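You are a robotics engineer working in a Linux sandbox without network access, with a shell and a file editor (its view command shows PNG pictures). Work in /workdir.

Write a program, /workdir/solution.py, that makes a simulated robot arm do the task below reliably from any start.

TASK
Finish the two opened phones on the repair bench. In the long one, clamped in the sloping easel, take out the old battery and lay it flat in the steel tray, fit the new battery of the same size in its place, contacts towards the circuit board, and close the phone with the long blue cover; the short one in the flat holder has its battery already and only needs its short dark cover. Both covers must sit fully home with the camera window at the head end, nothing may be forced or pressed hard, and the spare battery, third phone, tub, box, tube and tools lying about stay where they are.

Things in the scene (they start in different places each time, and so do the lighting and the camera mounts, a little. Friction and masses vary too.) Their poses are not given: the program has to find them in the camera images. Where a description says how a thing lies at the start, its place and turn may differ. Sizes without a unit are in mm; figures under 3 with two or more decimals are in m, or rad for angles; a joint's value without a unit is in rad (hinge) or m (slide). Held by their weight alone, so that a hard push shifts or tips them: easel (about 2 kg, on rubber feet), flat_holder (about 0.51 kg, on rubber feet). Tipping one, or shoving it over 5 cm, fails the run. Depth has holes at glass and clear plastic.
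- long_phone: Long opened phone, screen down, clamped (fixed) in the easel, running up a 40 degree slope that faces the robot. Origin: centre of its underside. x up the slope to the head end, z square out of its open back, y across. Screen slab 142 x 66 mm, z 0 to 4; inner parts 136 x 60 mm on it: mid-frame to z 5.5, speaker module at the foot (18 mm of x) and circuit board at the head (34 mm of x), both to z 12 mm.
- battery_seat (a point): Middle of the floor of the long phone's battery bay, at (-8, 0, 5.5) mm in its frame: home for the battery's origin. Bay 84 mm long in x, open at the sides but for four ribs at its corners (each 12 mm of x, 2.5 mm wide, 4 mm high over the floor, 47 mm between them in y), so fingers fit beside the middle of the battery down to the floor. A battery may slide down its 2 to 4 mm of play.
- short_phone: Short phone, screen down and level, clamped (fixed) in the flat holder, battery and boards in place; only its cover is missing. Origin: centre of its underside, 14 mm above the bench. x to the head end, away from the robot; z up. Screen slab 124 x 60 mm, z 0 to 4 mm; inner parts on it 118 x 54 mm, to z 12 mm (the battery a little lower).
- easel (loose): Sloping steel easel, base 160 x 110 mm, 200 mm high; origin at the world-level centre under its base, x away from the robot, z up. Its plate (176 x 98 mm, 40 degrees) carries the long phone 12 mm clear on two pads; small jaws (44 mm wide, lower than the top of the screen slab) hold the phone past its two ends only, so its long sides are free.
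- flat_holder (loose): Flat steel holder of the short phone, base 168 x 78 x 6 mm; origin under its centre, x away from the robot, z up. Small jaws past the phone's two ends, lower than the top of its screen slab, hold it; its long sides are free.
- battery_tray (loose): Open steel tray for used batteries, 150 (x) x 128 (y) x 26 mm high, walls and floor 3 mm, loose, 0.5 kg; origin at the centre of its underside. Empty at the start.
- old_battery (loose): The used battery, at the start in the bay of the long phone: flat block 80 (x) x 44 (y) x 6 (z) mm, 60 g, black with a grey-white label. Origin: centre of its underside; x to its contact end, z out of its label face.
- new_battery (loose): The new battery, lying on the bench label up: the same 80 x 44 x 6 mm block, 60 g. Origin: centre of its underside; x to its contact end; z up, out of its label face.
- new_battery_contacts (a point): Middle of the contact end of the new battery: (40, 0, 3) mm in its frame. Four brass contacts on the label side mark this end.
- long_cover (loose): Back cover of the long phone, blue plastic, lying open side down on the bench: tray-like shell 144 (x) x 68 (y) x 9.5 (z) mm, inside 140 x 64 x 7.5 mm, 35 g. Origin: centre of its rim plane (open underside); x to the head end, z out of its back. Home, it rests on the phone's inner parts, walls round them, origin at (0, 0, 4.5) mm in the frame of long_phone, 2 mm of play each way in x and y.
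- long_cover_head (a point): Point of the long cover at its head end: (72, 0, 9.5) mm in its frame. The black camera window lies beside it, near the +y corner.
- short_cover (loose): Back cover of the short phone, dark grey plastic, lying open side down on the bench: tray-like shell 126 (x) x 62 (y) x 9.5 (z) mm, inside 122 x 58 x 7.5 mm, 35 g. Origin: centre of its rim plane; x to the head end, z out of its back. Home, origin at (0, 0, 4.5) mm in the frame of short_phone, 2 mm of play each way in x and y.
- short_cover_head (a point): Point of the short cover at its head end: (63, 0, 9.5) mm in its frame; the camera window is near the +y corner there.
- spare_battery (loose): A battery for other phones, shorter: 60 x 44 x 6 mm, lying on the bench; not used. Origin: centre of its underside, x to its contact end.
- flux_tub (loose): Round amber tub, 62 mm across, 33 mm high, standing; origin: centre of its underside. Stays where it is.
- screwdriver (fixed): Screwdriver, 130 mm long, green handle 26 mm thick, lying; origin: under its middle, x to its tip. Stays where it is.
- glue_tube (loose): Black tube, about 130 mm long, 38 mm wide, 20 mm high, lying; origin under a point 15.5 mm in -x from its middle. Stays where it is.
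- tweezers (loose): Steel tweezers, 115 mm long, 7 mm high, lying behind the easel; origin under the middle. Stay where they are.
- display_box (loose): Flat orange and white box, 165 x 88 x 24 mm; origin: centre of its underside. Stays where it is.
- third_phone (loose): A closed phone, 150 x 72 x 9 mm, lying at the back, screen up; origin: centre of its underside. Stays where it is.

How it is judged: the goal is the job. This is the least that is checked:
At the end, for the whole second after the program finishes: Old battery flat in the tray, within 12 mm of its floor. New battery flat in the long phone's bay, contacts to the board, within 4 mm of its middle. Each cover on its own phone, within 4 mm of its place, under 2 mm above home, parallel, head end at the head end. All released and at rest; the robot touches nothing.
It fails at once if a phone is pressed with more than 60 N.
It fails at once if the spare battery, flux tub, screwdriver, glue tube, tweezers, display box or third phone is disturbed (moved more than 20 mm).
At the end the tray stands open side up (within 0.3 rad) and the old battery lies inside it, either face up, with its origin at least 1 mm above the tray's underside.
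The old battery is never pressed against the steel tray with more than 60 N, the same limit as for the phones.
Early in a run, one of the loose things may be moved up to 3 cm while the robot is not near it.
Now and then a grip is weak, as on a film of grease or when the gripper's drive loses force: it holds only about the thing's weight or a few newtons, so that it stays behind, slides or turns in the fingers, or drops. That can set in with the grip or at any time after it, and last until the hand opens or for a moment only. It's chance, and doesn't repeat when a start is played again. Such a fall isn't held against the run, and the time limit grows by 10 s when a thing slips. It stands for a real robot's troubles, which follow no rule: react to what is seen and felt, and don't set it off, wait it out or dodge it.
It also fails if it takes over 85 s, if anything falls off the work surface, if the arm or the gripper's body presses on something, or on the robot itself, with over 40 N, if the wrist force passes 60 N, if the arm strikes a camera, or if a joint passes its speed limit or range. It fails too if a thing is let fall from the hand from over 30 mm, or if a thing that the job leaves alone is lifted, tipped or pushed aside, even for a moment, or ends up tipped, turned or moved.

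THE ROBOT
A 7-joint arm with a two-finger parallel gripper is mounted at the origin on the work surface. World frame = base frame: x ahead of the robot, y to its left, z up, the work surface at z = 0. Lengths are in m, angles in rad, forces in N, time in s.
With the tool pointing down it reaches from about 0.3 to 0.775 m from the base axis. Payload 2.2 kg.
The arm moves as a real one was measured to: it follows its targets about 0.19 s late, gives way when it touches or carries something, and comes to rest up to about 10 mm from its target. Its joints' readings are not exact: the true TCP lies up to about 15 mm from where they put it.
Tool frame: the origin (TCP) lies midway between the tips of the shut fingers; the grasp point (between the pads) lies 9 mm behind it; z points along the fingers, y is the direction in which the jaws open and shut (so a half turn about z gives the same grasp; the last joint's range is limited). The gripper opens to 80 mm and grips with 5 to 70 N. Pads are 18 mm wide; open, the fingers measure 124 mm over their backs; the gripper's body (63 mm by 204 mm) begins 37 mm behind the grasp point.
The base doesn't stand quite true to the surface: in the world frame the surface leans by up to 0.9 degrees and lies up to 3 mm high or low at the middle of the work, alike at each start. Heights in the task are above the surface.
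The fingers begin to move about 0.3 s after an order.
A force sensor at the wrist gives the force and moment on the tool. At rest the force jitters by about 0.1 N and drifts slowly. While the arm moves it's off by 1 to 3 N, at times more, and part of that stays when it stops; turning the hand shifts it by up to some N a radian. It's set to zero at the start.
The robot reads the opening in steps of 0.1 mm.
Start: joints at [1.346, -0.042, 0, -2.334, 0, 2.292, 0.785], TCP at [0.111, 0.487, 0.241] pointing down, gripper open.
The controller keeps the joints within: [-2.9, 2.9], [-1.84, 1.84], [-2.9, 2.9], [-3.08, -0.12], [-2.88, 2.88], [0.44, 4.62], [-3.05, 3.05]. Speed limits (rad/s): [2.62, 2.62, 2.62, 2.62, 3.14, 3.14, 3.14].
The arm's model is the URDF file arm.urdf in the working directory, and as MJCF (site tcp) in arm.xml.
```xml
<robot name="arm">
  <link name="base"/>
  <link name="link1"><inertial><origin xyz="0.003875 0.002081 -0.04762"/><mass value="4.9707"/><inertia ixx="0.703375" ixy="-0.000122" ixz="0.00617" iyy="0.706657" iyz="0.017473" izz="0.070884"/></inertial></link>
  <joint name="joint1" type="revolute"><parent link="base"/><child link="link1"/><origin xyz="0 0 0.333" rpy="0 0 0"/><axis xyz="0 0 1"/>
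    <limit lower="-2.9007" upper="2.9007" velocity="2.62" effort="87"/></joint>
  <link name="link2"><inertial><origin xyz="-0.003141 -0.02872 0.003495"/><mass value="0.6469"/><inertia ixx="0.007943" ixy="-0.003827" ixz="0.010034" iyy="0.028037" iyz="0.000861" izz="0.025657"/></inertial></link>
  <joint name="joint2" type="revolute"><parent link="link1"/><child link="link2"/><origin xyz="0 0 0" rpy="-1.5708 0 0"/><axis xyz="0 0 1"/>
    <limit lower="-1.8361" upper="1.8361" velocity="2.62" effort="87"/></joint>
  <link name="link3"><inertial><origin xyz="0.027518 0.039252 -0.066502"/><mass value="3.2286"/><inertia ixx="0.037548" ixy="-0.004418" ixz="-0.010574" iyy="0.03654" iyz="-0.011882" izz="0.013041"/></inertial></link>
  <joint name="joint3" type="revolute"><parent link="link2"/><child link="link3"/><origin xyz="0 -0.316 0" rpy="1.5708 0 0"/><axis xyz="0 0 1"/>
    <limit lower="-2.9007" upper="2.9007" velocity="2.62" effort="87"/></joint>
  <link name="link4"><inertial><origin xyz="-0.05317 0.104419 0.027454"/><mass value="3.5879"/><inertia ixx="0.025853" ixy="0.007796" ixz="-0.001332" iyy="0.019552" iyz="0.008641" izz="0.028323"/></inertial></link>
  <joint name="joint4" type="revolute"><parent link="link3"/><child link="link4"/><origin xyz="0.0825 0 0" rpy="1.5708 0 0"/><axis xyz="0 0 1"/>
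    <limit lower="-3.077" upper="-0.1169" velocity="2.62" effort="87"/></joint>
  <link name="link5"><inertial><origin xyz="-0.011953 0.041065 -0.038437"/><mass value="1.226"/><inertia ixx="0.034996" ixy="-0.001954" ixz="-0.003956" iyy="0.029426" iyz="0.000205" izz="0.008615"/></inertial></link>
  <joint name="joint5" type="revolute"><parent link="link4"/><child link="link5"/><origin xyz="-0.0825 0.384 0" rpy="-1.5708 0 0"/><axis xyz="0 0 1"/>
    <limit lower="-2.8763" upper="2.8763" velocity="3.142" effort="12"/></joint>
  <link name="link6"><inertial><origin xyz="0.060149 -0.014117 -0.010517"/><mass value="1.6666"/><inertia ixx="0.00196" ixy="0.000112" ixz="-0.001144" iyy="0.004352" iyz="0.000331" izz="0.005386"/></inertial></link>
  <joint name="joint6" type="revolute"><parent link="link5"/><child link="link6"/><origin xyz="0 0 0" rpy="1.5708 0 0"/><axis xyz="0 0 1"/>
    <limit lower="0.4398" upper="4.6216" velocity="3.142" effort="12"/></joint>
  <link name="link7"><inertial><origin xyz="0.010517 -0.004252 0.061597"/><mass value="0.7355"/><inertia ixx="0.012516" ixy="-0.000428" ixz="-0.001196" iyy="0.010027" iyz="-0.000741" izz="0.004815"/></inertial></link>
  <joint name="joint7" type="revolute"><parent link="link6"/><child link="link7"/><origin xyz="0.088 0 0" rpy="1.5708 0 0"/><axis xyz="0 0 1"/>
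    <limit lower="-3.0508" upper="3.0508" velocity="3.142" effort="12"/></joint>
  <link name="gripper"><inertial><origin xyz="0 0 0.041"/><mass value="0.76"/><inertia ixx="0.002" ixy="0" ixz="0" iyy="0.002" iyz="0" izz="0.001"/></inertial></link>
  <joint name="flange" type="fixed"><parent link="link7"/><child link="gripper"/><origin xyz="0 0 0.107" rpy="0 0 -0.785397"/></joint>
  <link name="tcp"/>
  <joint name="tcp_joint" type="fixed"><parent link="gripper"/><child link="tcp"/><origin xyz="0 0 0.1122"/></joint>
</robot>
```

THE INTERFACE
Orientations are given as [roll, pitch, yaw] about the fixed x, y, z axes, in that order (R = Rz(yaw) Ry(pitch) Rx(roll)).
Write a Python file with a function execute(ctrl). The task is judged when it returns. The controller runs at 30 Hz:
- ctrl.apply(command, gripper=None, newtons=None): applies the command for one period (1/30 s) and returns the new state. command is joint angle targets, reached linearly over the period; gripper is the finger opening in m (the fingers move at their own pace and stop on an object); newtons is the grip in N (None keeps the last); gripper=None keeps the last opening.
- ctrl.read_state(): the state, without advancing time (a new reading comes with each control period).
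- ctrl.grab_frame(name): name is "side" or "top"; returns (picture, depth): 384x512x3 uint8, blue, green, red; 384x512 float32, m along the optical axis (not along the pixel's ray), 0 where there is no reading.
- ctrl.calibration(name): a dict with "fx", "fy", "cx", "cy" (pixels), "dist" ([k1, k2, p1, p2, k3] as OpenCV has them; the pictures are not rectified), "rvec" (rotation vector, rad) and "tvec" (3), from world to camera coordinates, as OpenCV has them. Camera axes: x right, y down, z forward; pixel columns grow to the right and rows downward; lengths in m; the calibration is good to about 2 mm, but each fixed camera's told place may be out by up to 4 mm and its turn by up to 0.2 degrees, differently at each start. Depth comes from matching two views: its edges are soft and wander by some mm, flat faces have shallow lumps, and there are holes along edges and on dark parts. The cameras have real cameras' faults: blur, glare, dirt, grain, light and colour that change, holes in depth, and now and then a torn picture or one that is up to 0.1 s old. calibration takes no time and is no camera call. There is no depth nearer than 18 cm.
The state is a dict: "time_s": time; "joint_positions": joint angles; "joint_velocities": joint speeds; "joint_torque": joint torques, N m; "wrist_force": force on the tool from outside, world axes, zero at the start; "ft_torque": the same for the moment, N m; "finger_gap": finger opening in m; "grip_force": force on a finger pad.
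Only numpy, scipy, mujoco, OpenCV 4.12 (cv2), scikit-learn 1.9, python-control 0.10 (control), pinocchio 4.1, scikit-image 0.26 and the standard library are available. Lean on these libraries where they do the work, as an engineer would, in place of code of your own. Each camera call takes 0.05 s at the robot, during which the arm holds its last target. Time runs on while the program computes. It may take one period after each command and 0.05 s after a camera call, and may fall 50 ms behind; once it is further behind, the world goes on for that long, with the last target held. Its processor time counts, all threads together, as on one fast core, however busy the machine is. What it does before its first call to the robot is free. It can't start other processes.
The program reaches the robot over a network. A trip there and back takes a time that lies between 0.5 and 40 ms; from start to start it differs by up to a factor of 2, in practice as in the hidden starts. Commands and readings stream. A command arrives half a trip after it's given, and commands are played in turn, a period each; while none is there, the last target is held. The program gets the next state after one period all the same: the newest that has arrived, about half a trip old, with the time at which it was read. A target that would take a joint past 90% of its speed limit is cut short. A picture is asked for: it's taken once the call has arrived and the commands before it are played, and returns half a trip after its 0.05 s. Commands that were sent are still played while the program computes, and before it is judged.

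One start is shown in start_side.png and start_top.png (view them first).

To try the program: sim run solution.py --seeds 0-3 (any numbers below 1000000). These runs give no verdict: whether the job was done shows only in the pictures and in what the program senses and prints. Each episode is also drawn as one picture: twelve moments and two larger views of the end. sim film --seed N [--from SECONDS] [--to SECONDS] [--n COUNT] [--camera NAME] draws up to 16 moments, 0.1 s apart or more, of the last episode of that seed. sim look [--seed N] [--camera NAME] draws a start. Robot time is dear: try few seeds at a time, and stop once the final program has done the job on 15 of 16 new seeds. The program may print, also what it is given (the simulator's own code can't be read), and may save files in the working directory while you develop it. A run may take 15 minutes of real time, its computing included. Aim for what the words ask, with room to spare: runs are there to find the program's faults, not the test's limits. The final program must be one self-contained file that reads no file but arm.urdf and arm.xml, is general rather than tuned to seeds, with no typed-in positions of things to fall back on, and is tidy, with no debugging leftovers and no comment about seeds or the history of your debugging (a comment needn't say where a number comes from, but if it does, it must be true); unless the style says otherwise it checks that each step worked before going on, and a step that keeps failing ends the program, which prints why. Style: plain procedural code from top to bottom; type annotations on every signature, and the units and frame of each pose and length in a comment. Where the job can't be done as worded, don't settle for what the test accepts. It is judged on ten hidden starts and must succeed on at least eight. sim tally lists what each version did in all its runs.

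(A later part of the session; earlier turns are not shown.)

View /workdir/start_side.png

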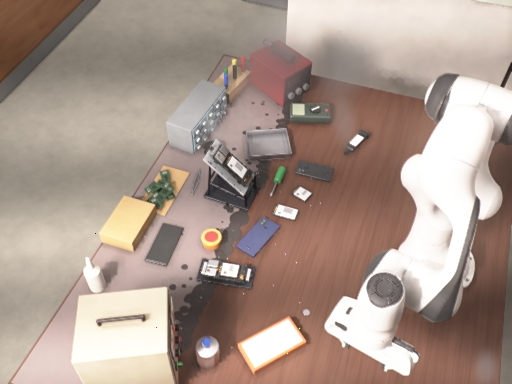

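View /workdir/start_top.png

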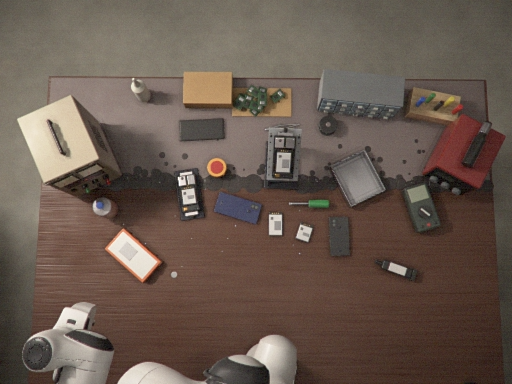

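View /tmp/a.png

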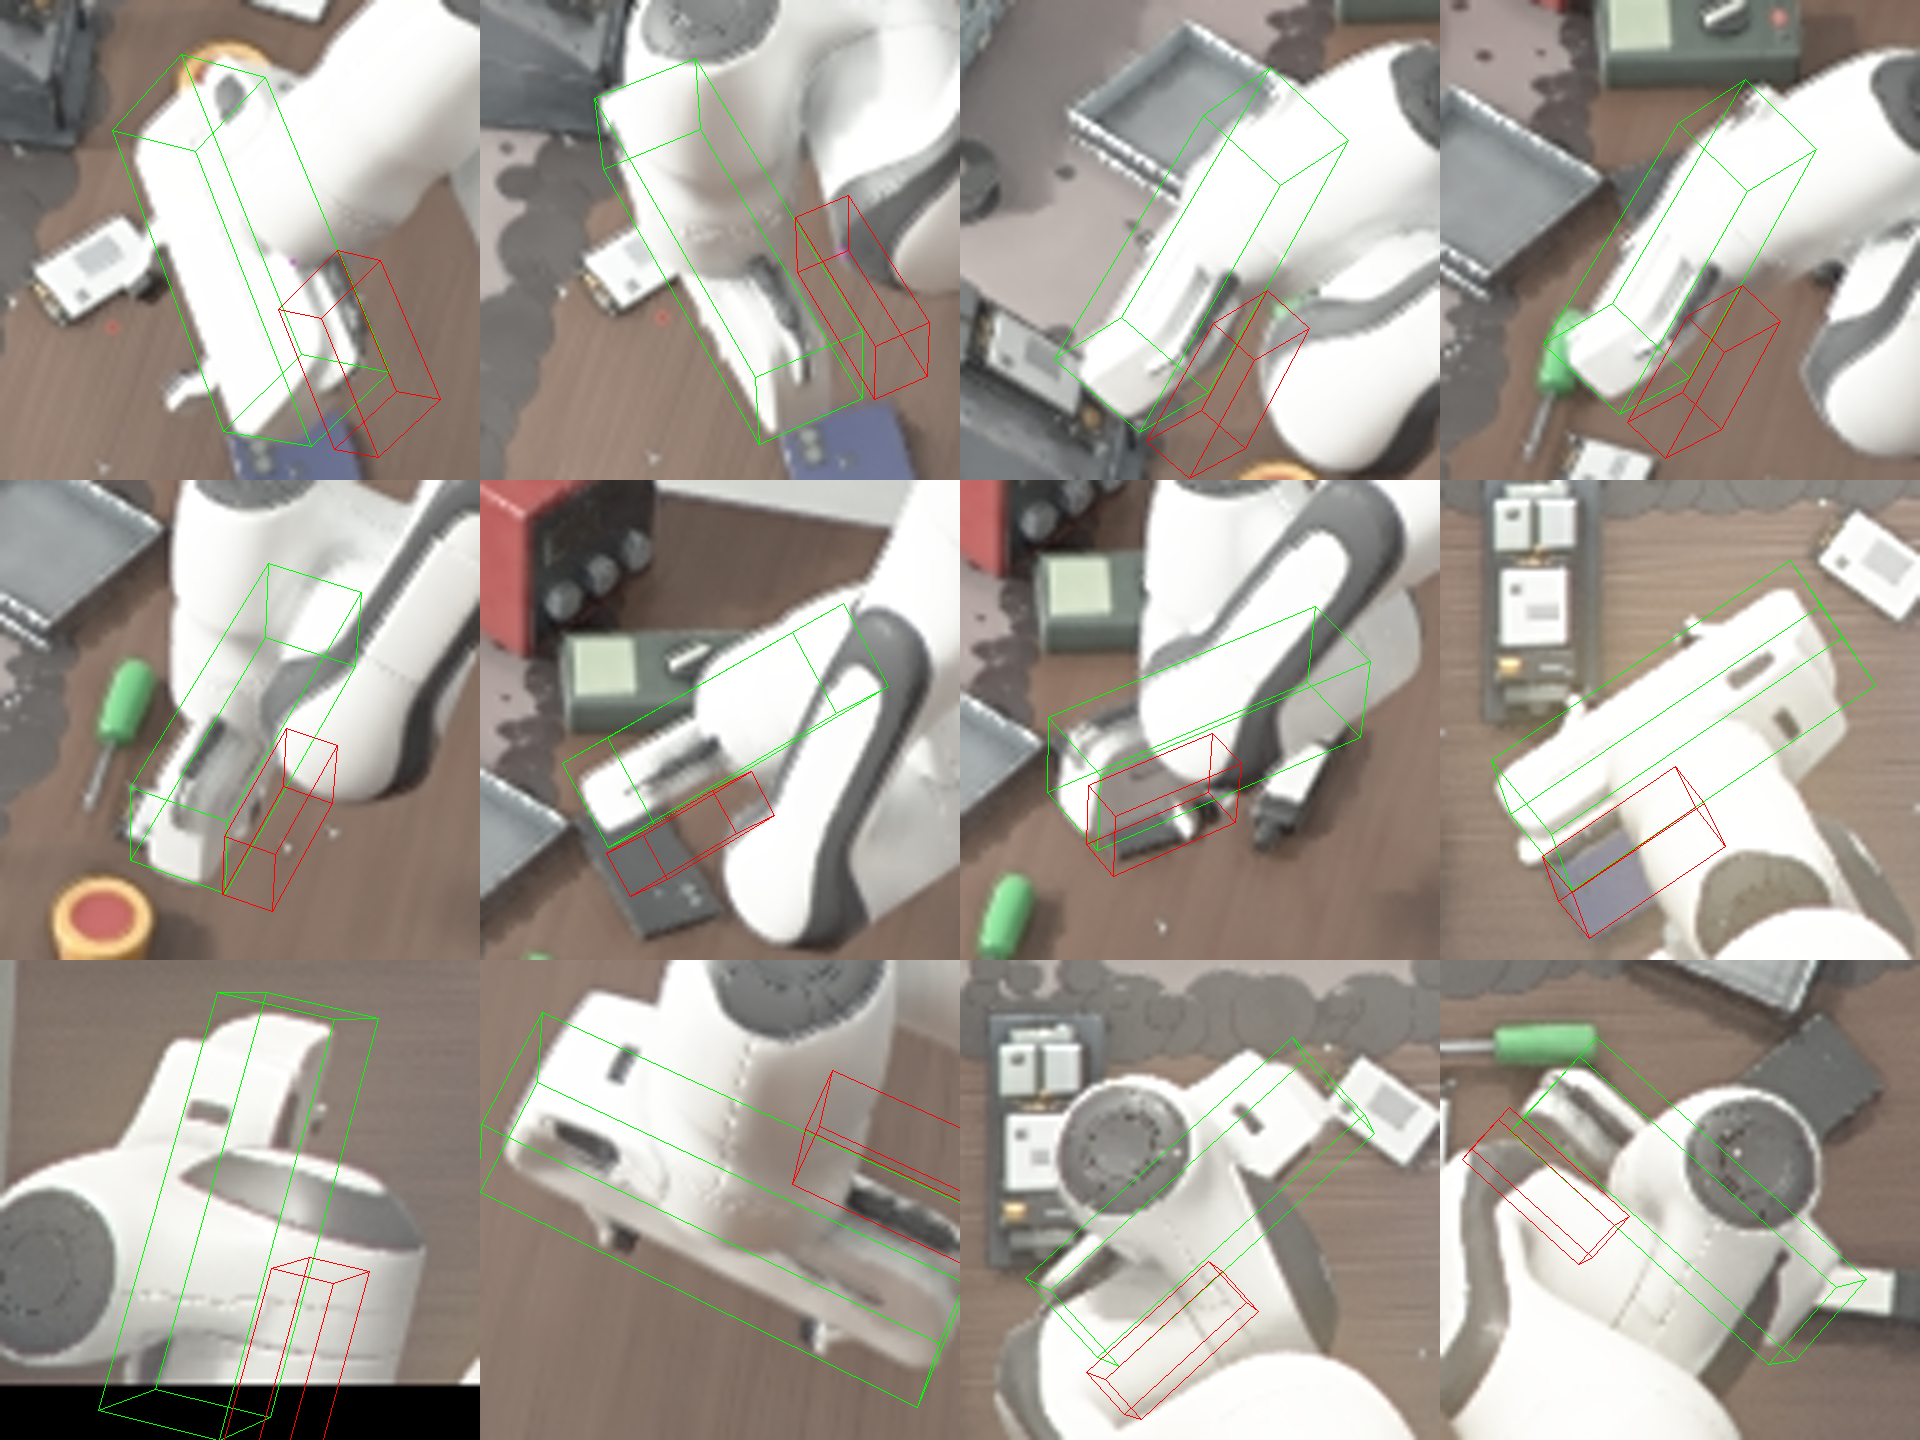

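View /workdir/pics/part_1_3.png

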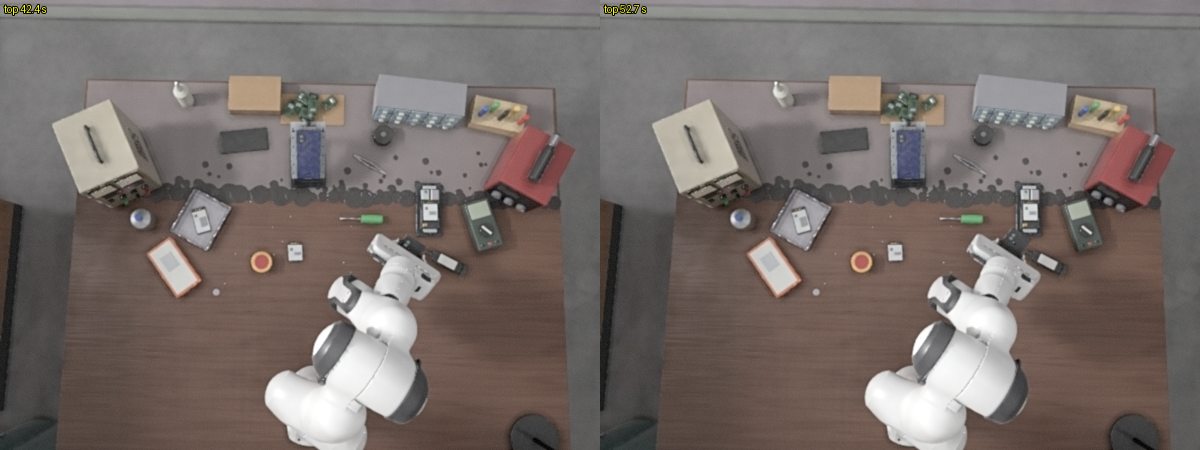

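```bash
cd /workdir; cat > dev/ed.py <<'E'
def sub(f,a,b):
    s=open(f).read(); assert a in s,(f,a); open(f,'w').write(s.replace(a,b))
def cut(f,a,b,new):
    s=open(f).read(); i=s.index(a); j=s.index(b,i) if b else len(s); open(f,'w').write(s[:i]+new+s[j:])
E
python - <<'E'
import sys; sys.path.insert(0,'dev'); from ed import *
cut('src/f_plan.py',"# The underside of the gripper","\n\ndef hand_points",'''PALM = box_points((-31.5, 31.5), (-102, 102), (45, 45), 8)   # underside of the gripper's body (hand frame)
''')
E
cd dev; cat > t15.py <<'E'
from t9 import *
for k,d in enumerate(recs()):
    arm,sc=start(d); home=S.home_of(sc,S.DARK_COVER); H=S.obstacles(sc); print(k,home[:2,3],round(S.yaw_of(home),2),end=' ')
    for lean in (0,-.3,.3,-.5,.5):
        print('|',end='')
        for a in np.arange(-.045,.046,.015):
            P=S.transform(home@S.shift(a)@S.turn(y=lean),S.PALM); print(sum(S.headroom(S.grown(H,m),P)>.002 for m in (0,.003,.006,.012)),end='')
    print()
E
python t15.py
```

```text
0 [0.5   0.399] 0.01 |0000002|1000000|0000020|3000000|0000310
1 [ 0.508 -0.326] -0.19 |4444444|4444444|4444444|4444444|4444444
2 [ 0.596 -0.361] -0.13 |4444444|4444444|4444444|4444444|4444444
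3 [ 0.549 -0.346] 0.02 |4444444|4444444|4444444|4444444|4444444
4 [ 0.61  -0.351] -0.09 |4444444|4444444|4444444|4444444|4444444
5 [0.509 0.39 ] -0.02 |0000010|0000001|0000200|2000002|0002000
6 [ 0.598 -0.284] 0.15 |4444444|4444444|4444444|4444444|4444444
7 [0.578 0.247] -0.08 |4444111|4444411|4442111|4444431|4441111
8 [ 0.561 -0.371] -0.09 |4444444|4444444|4444444|3323444|4444444
9 [ 0.615 -0.374] -0.17 |4444444|4444444|4444444|4444444|4444444
10 [0.541 0.338] -0.07 |4444444|4444444|4444444|4444444|4444444
11 [0.489 0.391] 0.0 |0000002|3000000|0000020|4200000|0000130
12 [0.576 0.213] 0.01 |4443000|4444300|4430000|4444420|4420000
13 [0.516 0.417] -0.17 |0000000|0000000|0000000|0000000|0000000
14 [0.671 0.255] 0.13 |4444444|4444444|4444444|4444444|4444444
15 [0.568 0.285] 0.14 |4444444|4444444|4444444|4444444|4444444
16 [0.589 0.358] 0.09 |4444444|4444444|4444444|4444444|4444444
17 [0.455 0.302] 0.08 |4444444|4444444|4444444|4444444|4444444
18 [0.547 0.383] 0.03 |3333000|3333300|3431000|3333430|3430000
19 [0.499 0.426] -0.02 |0000000|0000000|0000000|2000000|0000000
20 [ 0.538 -0.327] -0.08 |4444444|4444444|4444444|4444444|4444444
21 [0.653 0.271] -0.07 |4444444|4444444|4444444|4444444|4444444
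22 [0.652 0.203] -0.19 |4444444|4444444|4444444|4444444|4444444
23 [ 0.578 -0.319] 0.08 |4444444|4444444|4444444|4444444|4444444
```

```bash
cd /workdir/dev; cat > t16.py <<'E'
from t9 import *
import matplotlib; matplotlib.use('Agg'); import matplotlib.pyplot as plt
Hs=[];pics=[];T=[];Sd=[]
for k,d in enumerate(recs()):
    arm,sc=start(d); Hs.append(sc.heights)
    x,z=np.mgrid[.6:.4:-.0005,.13:-.02:-.0005]; Sd.append(S.sample(sc.views[1].image,S.project(sc.views[1].camera,np.dstack([x,x*0+.525,z]))[0]).transpose(1,0,2))
    y,z=np.mgrid[.62:.42:-.0005,.13:-.02:-.0005]; T.append(S.sample(sc.views[0].image,S.project(sc.views[0].camera,np.dstack([y*0+.493,y,z]))[0]))
    if k in(13,19,0): pics.append(np.hstack([draw(v,[(S.PALM,S.home_of(sc,S.DARK_COVER))],[.52,.48,.04],45,5) for v in sc.views]))
f,a=plt.subplots(1,2,figsize=(18,9)); c=a[0].imshow(np.median(Hs,0)*1e3,extent=[-.66,.66,.9,.12],vmax=120,cmap='nipy_spectral'); a[0].set_xlim(.62,.4); a[0].set_ylim(.42,.66); plt.colorbar(c); a[0].grid()
a[1].imshow((np.mean(Sd,0)[...,::-1]/255).clip(0,1),extent=[.6,.4,-.02,.13]); a[1].grid(); plt.savefig('/tmp/b.png',dpi=80)
cv2.imwrite('/tmp/a.png',np.vstack(pics))
E
python t16.py
```

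View /tmp/a.png

View /tmp/b.png

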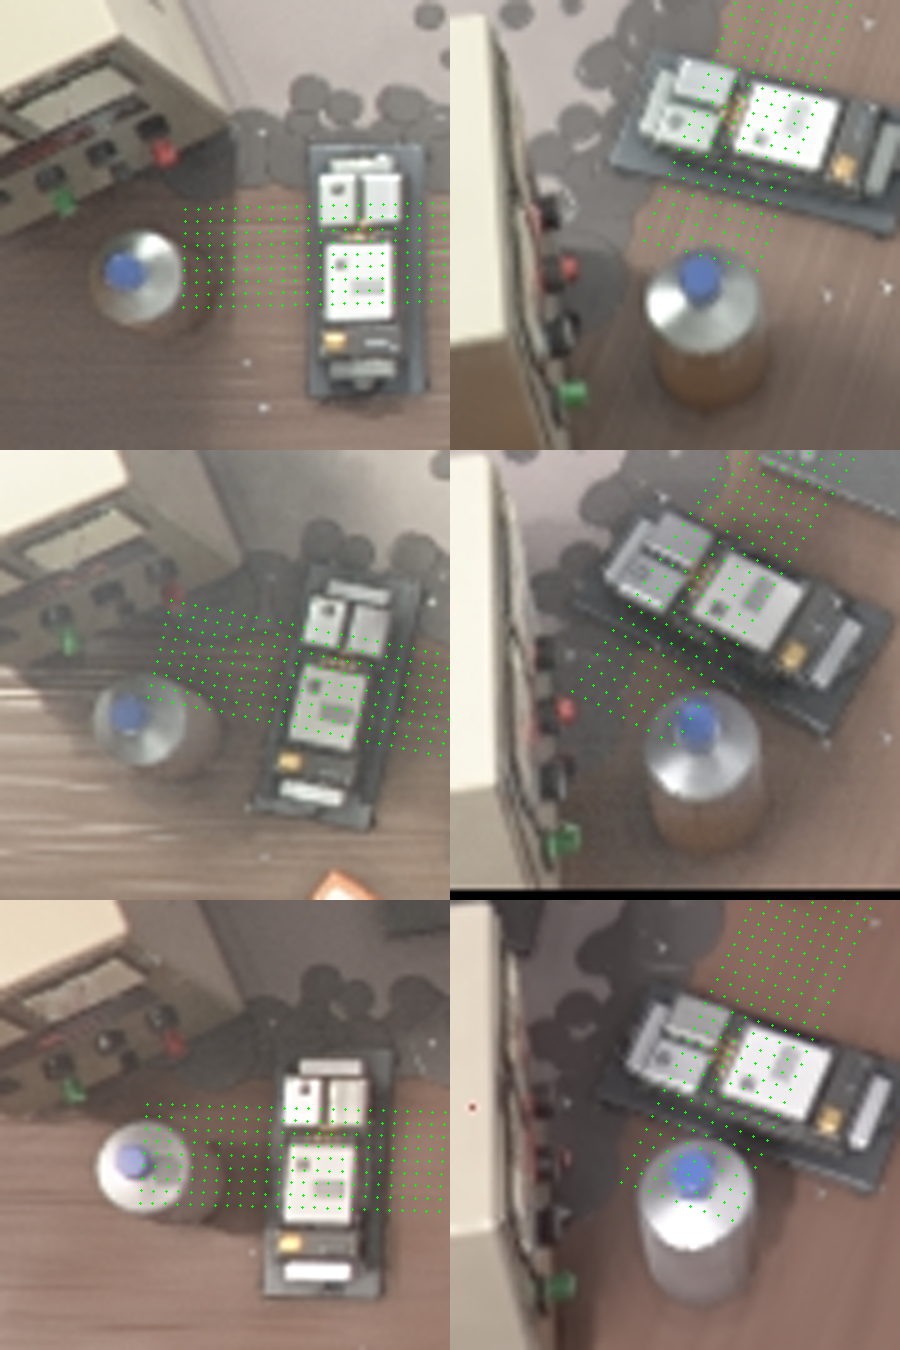

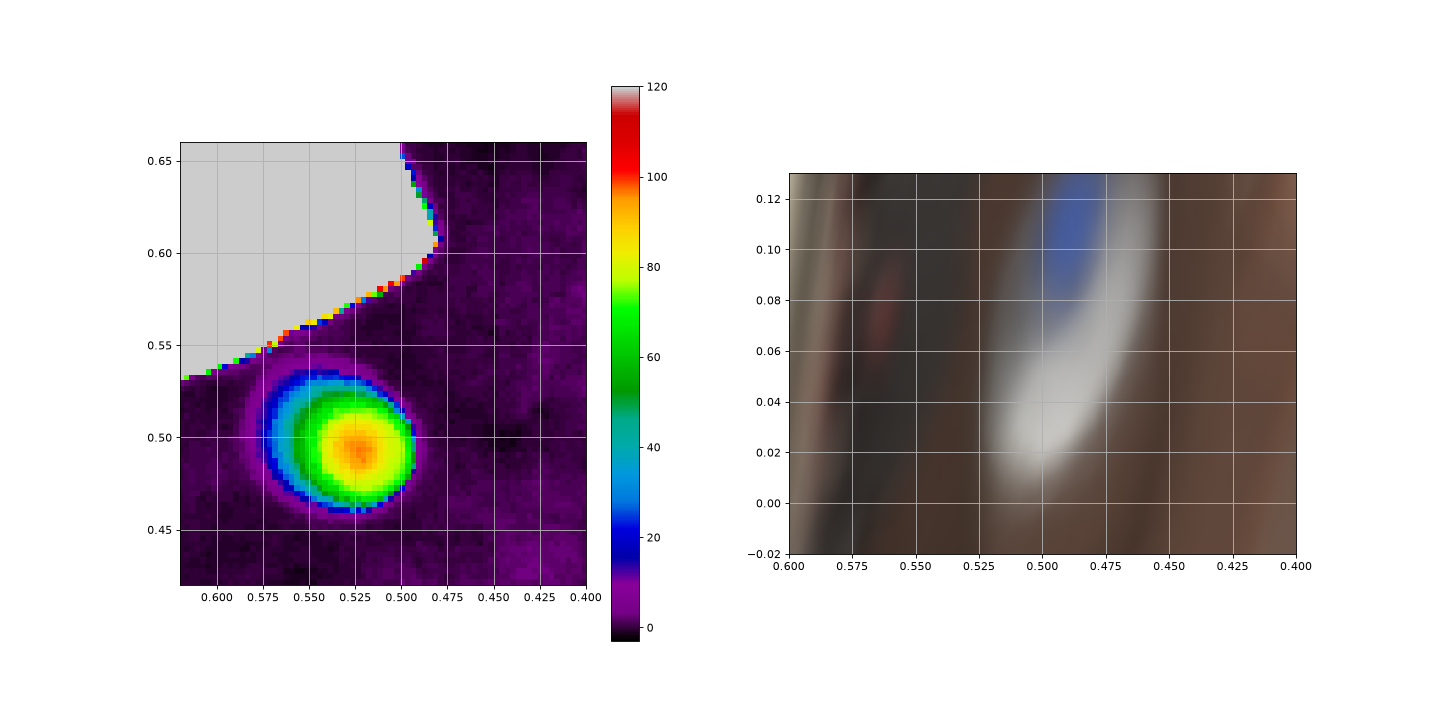

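```bash
cd /workdir; (cat src/[a-g]*.py | grep -v '#DBG'; cat <<'E'
def execute(ctrl):
    arm=open_arm(ctrl,mujoco.MjModel.from_xml_path('arm.xml')); arm.opening=0.
    T=shift(.478,.51,.17)@turn(z=np.pi/2-.45+np.pi/2-np.pi)
    T=shift(.485,.505,.16)@turn(z=-.5+np.pi/2)
    for q in timed_path(arm,[solve_joints(arm,shift(.35,.45,.3)@turn(z=1.07)),solve_joints(arm,shift(z=.14)@T)],.5): servo(arm,q)
    settle(arm); print(glide(arm,shift(z=-.04)@T,.08,6),hand_pose(arm)[:3,3]); print(glide(arm,shift(z=-.10)@T,.02,3),hand_pose(arm)[:3,3],contact_force(arm)); wait(arm,.3)
E
) > dev/exp3.py; sim run dev/exp3.py --seeds 3; cd dev; cat > t15.py <<'E'
from t9 import *
R=recs()
for k in (0,5,11,13,19,18,12,7):
    arm,sc=start(R[k]); home=S.home_of(sc,S.DARK_COVER); H=S.obstacles(sc); print(k,home[:2,3],round(S.yaw_of(home),2),end=' ')
    B=np.vstack([S.PALM,S.box_points((-31,31),(-102,102),(70,70),8),S.box_points((-31,31),(-102,102),(100,100),8)])
    for lean in (0,-.35,-.55,-.7,-.85,.35,.7):
        print('|',end='')
        for a in np.linspace(-.052,.052,7):
            P=S.transform(home@S.shift(a,0,.009*abs(np.sin(lean)))@S.turn(y=lean),B); print(sum(S.headroom(S.grown(H,m),P)>.0 for m in (0,.003,.006,.012)),end='')
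    print()
E
python t15.py
```

```text
seed 3: ran (7.57 s)
  peaks (forces smoothed over 0.04 s; joint_speed as a share of its limit): {'wrist_N': 4.85, 'joint_speed': 0.52}
  printed:
    False [0.48531101 0.5046806  0.12436075]
    True [0.48491043 0.50438032 0.08614603] [-3.43404326 -3.88111857 11.88802036]
seed 3 drawn, picture: /workdir/pics/film_38_3.png
1 run
0 [0.5   0.399] 0.01 |0000000|3000000|4300000|4420000|4430000|0000100|0000000
5 [0.509 0.39 ] -0.02 |0000000|2000010|3100001|4300000|4410000|0000000|0000000
11 [0.489 0.391] 0.0 |2000002|4200000|4320000|4431000|4441000|0000000|0001000
13 [0.516 0.417] -0.17 |0000000|0000000|0000000|0000000|0000000|0000000|0000000
19 [0.499 0.426] -0.02 |0000000|2000000|4000000|4300000|4400000|0000000|0000000
18 [0.547 0.383] 0.03 |3333000|3333300|3333420|3333330|4333332|3300000|3000000
12 [0.576 0.213] 0.01 |4443000|4444300|4444410|4444430|4444441|4400000|2000000
7 [0.578 0.247] -0.08 |4444111|4444411|4444431|4444441|4442002|4431111|3111111
```

```bash
cd /workdir; python - <<'E'
import sys; sys.path.insert(0,'dev'); from ed import *
f='src/e_scene.py'
sub(f,"    return np.maximum(grown(depth, 0.003), known).astype(np.float32)","    return np.maximum.reduce([depth, grown(np.minimum(depth, 0.04), 0.003), known]).astype(np.float32)")
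sub(f,"    heights: Array       # per map cell, from depth (m)\n","    heights: Array       # per map cell, from depth (m)\n    backdrop: Array      # the top camera's first picture, with the arm out of the way\n")
sub(f,"np.nan_to_num(heights), screwdriver","np.nan_to_num(heights), views[0].image, screwdriver")
sub(f,'''    size = 2 * round(margin / CELL) + 1
    return cv2.dilate(heights, cv2.getStructuringElement(cv2.MORPH_ELLIPSE, (size, size)))''','''    size = 2 * round(abs(margin) / CELL) + 1
    disc = cv2.getStructuringElement(cv2.MORPH_ELLIPSE, (size, size))
    return cv2.dilate(heights, disc) if margin > 0 else cv2.erode(heights, disc)''')
f='src/f_plan.py'
cut(f,"def clear_grip","    roomy, close",'''def square_grips(part: Part) -> list[Array]:
    """Upright hand poses round a part (in its frame), the nearest to its middle first."""
    return [shift(along) for along in sorted(np.linspace(-1, 1, 9) * part.off_centre, key=abs)]


def fitting_grips(scene: Scene, part: Part) -> list[Array]:
    """Hand poses round a part (in its frame) that leave the hand room when the part is home.

    Beside something tall the hand must hold the short cover near its foot and lean back.
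    """
    if part.stand is not HOLDER:
        return square_grips(part)
    home, heights = home_of(scene, part), obstacles(scene)
    leaning = [shift(along, 0, 0.009 * np.sin(lean)) @ turn(y=-lean)
               for lean in (0.35, 0.55, 0.7, 0.85) for along in (-0.015, -0.03, -0.046)]
    for margin in (0.006, 0.003, 0.0, -0.003, -0.006):
        roomy = grown(heights, margin)
        for grips in (square_grips(part), leaning):
            grips = [grip for grip in grips if headroom(roomy, transform(home @ grip, PALM)) > 0.002]
            if grips:
                return grips
    raise Failure(f"there is no room for the hand at the {part.stand.name}")


def clear_grip(arm: Arm, part: Part, pose: Array, grips: list[Array], heights: Array) -> Array | None:
    """The first of the grips (part's frame) that the height map and the arm allow at pose, as a hand pose."""
    points = hand_points(part.opening)
    for grip in grips:
        if headroom(heights, transform(pose @ grip, points)) > 0.003 and solve_joints(arm, pose @ grip) is not None:
            return pose @ grip
    return None


def plan_grip(arm: Arm, scene: Scene, part: Part, pose: Array, grips: list[Array]) -> Array | None:
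    """Hand pose, from among the grips (part's frame), for a part on the bench at pose; None if there is no room."""
    heights = obstacles(scene, part.name)
    hands = (clear_grip(arm, part, pose, grips, grown(heights, margin)) for margin in (0.009, 0.006, 0.003))
    return next((hand for hand in hands if hand is not None), None)


def plan_slide(arm: Arm, scene: Scene, part: Part, pose: Array) -> tuple[Array, Array]:
    """Hand pose on top of a hemmed-in part, and the shortest shift (m, bench axes) that frees it for gripping."""
    heights, grips = obstacles(scene, part.name), square_grips(part)
''')
sub(f,"or clear_grip(part, shift(*move) @ pose, roomy) is None","or clear_grip(arm, part, shift(*move) @ pose, grips, roomy) is None")
cut(f,"def free_place",None,'''def free_place(arm: Arm, scene: Scene) -> Array:
    """Pose on the bench, close to the hand, where the held part can be laid down and gripped afresh."""
    part, heights = arm.part, obstacles(scene)
    roomy, grips = grown(heights, 0.015), fitting_grips(scene, part)
    room = cv2.distanceTransform((heights < 0).astype(np.uint8), cv2.DIST_L2, 5) * CELL
    free = (MAP_RADIUS > 0.35) & (MAP_RADIUS < 0.6) & (MAP_XY[..., 0] > 0.25) & (room > part.shape.size[1] * MM)
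    spots = MAP_XY[::6, ::6][free[::6, ::6]]
    for x, y in spots[np.linalg.norm(spots - hand_pose(arm)[:2, 3], axis=1).argsort()]:
        for angle in (0, -1.2, 1.2):
            place = shift(x, y) @ turn(z=np.arctan2(y, x) + angle)
            if headroom(roomy, transform(place, part_points(part))) > 0 and all(
                    clear_grip(arm, part, place, options, roomy) is not None for options in ([inverse(arm.held)], grips)):
                return place
    raise Failure(f"there is no free place to lay the {part.name} down")


def showing_pose(arm: Arm, scene: Scene, near: Array) -> Array | None:
    """Joint readings (rad), with the hand close to the pose near, that show the held dark cover against a plain backdrop."""
    top, points = scene.cameras[0], carried_points(arm)
    heights = grown(obstacles(scene), 0.02)
    length, width, height = arm.part.shape.size
    face = transform(arm.held, box_points((-10, length / 2 + 12), (-width / 2 - 12, width / 2 + 12), (height, height), 8))
    colours = cv2.blur(scene.backdrop, (3, 3))
    colours /= np.median(colours[120:300, 130:400], (0, 1))
    unlike = np.clip(3 * (colours[..., 2] - colours[..., 0]), 0, 1) + np.clip(2 * colours.mean(2) - 1.5, 0, 1)
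    options = []
    for bearing in np.arctan2(near[1, 3], near[0, 3]) + np.linspace(-0.4, 0.4, 9):
        for radius in (0.44, 0.48, 0.52, 0.56):
            hand = leaning_pose(bearing, radius, 0.14)
            if headroom(heights, transform(hand, points)) > 0.02:
                plain = np.minimum(sample(unlike, project(top, transform(hand, face)[None])[0]), 0.4).mean()
                options.append((np.linalg.norm(hand[:2, 3] - near[:2, 3]) - 3 * plain, hand))
    solutions = (solve_joints(arm, hand) for _, hand in sorted(options, key=lambda option: option[0]))
    return next((joints for joints in solutions if joints is not None), None)


''')
sub(f,"    tight = obstacles(scene)\n    wide = np.maximum(grown(tight, 0.018) + 0.012, 0.02)","    tight = obstacles(scene)\n    wide = np.maximum(grown(tight, 0.018) + 0.012, 0.02)")
f='src/g_hand.py'
cut(f,"    hand = plan_grip(scene","    arm.opening = part.opening",'''    grips = fitting_grips(scene, part)
    hand = plan_grip(arm, scene, part, pose, grips) if on_bench else pose @ grips[0]
    makeshift = hand is None
    if makeshift:
        hand = plan_grip(arm, scene, part, pose, square_grips(part))
    if hand is None:
        return slide_free(arm, scene, part)
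''')
sub(f,"    draw_back(arm, up)\n    check_grip(arm)\n","    draw_back(arm, up)\n    check_grip(arm)\n    if makeshift:\n        raise Setback(f\"the {part.name} needs another grip than there was room for\")\n")
sub(f,"learn_height(arm, -height)","learn_height(arm, -height, up)")
cut(f,"    arm.held = inverse(hand) @ pose\n    twist","\n\ndef take_to_tray",'''    slip = np.abs(twist_between(hand @ arm.held, pose))
    arm.held = inverse(hand) @ pose
    if slip[4] > 0.12 or (slip[0] > 0.006 and abs(inverse(arm.held)[0, 3]) > part.off_centre + 0.004):
        raise Setback(f"the {part.name} has slipped in the fingers")
''')
sub(f,'''            bearing, radius = np.arctan2(home[1, 3], home[0, 3]), np.linalg.norm(home[:2, 3])
            travel(arm, scene, solve_joints(arm, leaning_pose(bearing, np.clip(radius - 0.16, 0.47, 0.52), 0.13)))
''','''            travel(arm, scene, showing_pose(arm, scene, home))
''')
sub('src/d_arm.py','''def learn_height(arm: Arm, miss: float) -> None:
    """The hand is found by touch to be miss (m) further along its own z than it was thought."""
    learn(arm, np.array([0, 0, miss, 0, 0, 0]), np.diag([0, 0, 0.0008 ** -2, 0, 0, 0]))''','''def learn_height(arm: Arm, miss: float, up: Array) -> None:
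    """The hand is found by touch to be miss (m) further along up (unit vector, bench frame) than was thought."""
    along = np.r_[up @ hand_pose(arm)[:3, :3], 0, 0, 0]
    learn(arm, miss * along, np.outer(along, along) / 0.0008 ** 2)''')
sub('src/z_main.py',"free_place(scene, part, hand_pose(arm))","free_place(arm, scene)"); sub('src/z_main.py',"TRIES = 4","TRIES = 5")
sub('src/b_shapes.py',"    outline(-63, 63, -31, 31, 9.5, 0, 9.5))","    np.vstack([outline(-63, 63, -31, 31, 9.5, 0, 9.5), outline(32, 53, 11.5, 20.5, 9.5, 1)]))")
sub('src/b_shapes.py',"shift(z=0.135)","shift(z=0.137)")
cut('dev/tail.py',"        pickle.dump","EXTRA=0",'''        vs={id(v):v for f in _fits for v in f[2]}
        pickle.dump(([l for l in r.log if l[0]!='g'],{i:(vars(v.camera)|{'rays':0},v.image.astype(np.float16),v.depth.astype(np.float16),v.nearest.astype(np.float16)) for i,v in vs.items()},[(t,n,[id(v) for v in w],*x) for t,n,w,*x in _fits]),open('/workdir/data/run_%08.5f.pkl'%k,'wb'))
''')
E
cat > dev/t10.py <<'E'
from t9 import *
pics=[]
for k,d in enumerate(recs()):
    arm,sc=start(d); print(k,end=' ')
    for p in S.PARTS[1:3]: sh,T=sc.things.pop(p.name); sc.heights[S.covered_by(sh,T,6)]=0
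    p=S.DARK_COVER; sh,T=sc.things[p.name]; home=S.home_of(sc,p); t0=time.process_time()
    try:
        G=S.fitting_grips(sc,p); h=S.plan_grip(arm,sc,p,T,G); print([tuple(np.rint(S.twist_between(np.eye(4),g)[[0,4]]*[1e3,57.3]).astype(int).tolist()) for g in G][:4],h is not None,end=' ')
        g=G[0] if h is None else S.inverse(T)@h; print(S.solve_joints(arm,home@g),end=' ')
        sc.things.pop(p.name); sc.heights[S.covered_by(sh,T,6)]=0; arm.part=p; arm.held=np.eye(4); arm.state=dict(arm.state,joint_positions=S.solve_joints(arm,T))
        print(S.free_place(arm,sc)[:2,3]-T[:2,3],end=' '); arm.held=S.inverse(g)
        q=S.showing_pose(arm,sc,home); H=S.kinematics(arm,q)[0]; pics.append(draw(sc.views[0],[(sh.edges,H@arm.held)],H[:3,3],50,3))
        arm.setpoints=[q]*7; S.servo=lambda *a:None; S.hover_over(arm,sc,S.seating_pose(arm,home,np.array([.003,.003,0]),1),home[:3,2])
    except S.Failure as e: print('|',e)
pics+=[pics[0]*0]*24
cv2.imwrite('/tmp/a.png',np.vstack([np.hstack(pics[i:i+6]) for i in range(0,24,6)]))
E
cd dev; export OMP_NUM_THREADS=1 OPENBLAS_NUM_THREADS=1; python t10.py
```

View /tmp/a.png

```text
0 [(-46, -20), (-46, -32), (-30, -40), (-46, -40)] True [ 1.159  0.666 -0.421 -2.156 -0.193  3.044  1.804] [-0.003 -0.006]   travel 31 0.035 0.8417
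1 [(0, 0), (-7, 0), (7, 0), (-14, 0)] True [-0.582  0.652 -0.003 -1.983 -0.005  2.659  0.382] [ 0.001 -0.002]   travel 33 0.022 0.7917
2 [(0, 0), (-7, 0), (7, 0), (-14, 0)] True [-0.554  0.862 -0.005 -1.563 -0.009  2.453  0.351] [-0.003  0.005]   travel 42 0.019 0.8417
3 [(0, 0), (-7, 0), (7, 0), (-14, 0)] True [-0.558  0.77  -0.007 -1.742 -0.012  2.538  0.196] [-0.     0.018]   travel 35 0.019 0.8167
4 [(0, 0), (-7, 0), (7, 0), (-14, 0)] True [-0.53   0.88  -0.006 -1.527 -0.01   2.435  0.334] [ 0.007 -0.   ]   travel 40 0.019 0.8
5 [(-46, -32), (-46, -40), (-30, -49), (-46, -49)] True [ 1.491  0.828 -0.688 -2.208  0.107  3.22   1.733] [0.    0.094]   travel 39 0.016 0.925
6 [(0, 0), (-7, 0), (7, 0), (-14, 0)] True [-0.474  0.72  -0.008 -1.839 -0.013  2.586  0.148] [ 0.015 -0.014]   travel 33 0.03 0.7833
7 [(0, 0), (-7, 0), (7, 0), (-14, 0)] True [ 0.405  0.69  -0.013 -1.893 -0.021  2.617  1.265] [-0.001  0.006]   travel 35 0.022 0.825
8 [(0, 0), (-7, 0), (7, 0), (-14, 0)] True [-0.593  0.801 -0.006 -1.684 -0.01   2.51   0.269] [-0.001  0.005]   travel 34 0.024 0.775
9 [(0, 0), (-7, 0), (7, 0), (-14, 0)] True [-0.554  0.931 -0.006 -1.43  -0.01   2.386  0.385] [-0.009  0.002]   travel 42 0.019 0.8667
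10 [(0, 0), (-7, 0), (7, 0), (-14, 0)] True [ 0.559  0.711 -0.013 -1.85  -0.021  2.591  1.404] [-0.001 -0.002]   travel 35 0.02 0.7917
11 [(-46, -20), (-30, -32), (-46, -32), (-15, -40)] True [ 1.195  0.654 -0.445 -2.2   -0.169  3.064  1.798] [0.004 0.003]   travel 31 0.035 0.9083
12 [(0, 0), (-7, 0), (-14, 0), (-21, 0)] True [ 0.353  0.659 -0.012 -1.953 -0.019  2.647  1.122] [-0.001  0.003]   travel 34 0.026 0.8917
13 [(7, 0)] True [ 0.674  0.782 -0.015 -1.711 -0.025  2.524  1.627] [-0.008 -0.007]   travel 56 -0.111 0.85
| there is no clear way for the hand
14 [(0, 0), (-7, 0), (7, 0), (-14, 0)] True [ 0.363  0.911 -0.013 -1.456 -0.023  2.402  1.01 ] [-0.005  0.001]   travel 41 0.021 0.925
15 [(0, 0), (-7, 0), (7, 0), (-14, 0)] True [ 0.465  0.706 -0.012 -1.86  -0.019  2.596  1.1  ] [ 0.004 -0.008]   travel 35 0.024 0.875
16 [(0, 0), (-7, 0), (7, 0), (-14, 0)] True [ 0.546  0.833 -0.012 -1.609 -0.021  2.472  1.229] [ 0.003 -0.002]   travel 38 0.022 0.775
17 [(0, 0), (-7, 0), (7, 0), (-14, 0)] True [ 0.594  0.538 -0.019 -2.208 -0.027  2.777  1.294] [ 0.004 -0.003]   travel 33 0.035 0.825
18 [(0, 0), (-7, 0), (7, 0), (-14, 0)] True [ 0.612  0.779 -0.014 -1.716 -0.024  2.527  1.36 ] [ 0.    -0.008]   travel 36 0.005 0.8667
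19 [(-46, -32), (-46, -40), (-30, -49), (-46, -49)] True [ 1.531  0.846 -0.704 -2.14  -0.015  3.144  1.898] [-0.003 -0.005]   travel 42 0.01 0.8667
20 [(0, 0), (-7, 0), (7, 0), (-14, 0)] True [-0.553  0.701 -0.007 -1.878 -0.011  2.605  0.297] [-0.009 -0.002]   travel 35 0.021 0.7833
21 [(0, 0), (-7, 0), (7, 0), (-14, 0)] True [ 0.394  0.88  -0.013 -1.517 -0.023  2.432  1.238] [-0.005  0.002]   travel 40 0.02 0.7917
22 [(0, 0), (-7, 0), (7, 0), (-14, 0)] True [ 0.3    0.815 -0.012 -1.644 -0.02   2.492  1.262] [ 0.005 -0.007]   travel 37 0.021 0.8583
23 [(0, 0), (-7, 0), (7, 0), (-14, 0)] True [-0.516  0.771 -0.003 -1.744 -0.006  2.542  0.173] [0.006 0.007]   travel 38 0.02 0.8917
```

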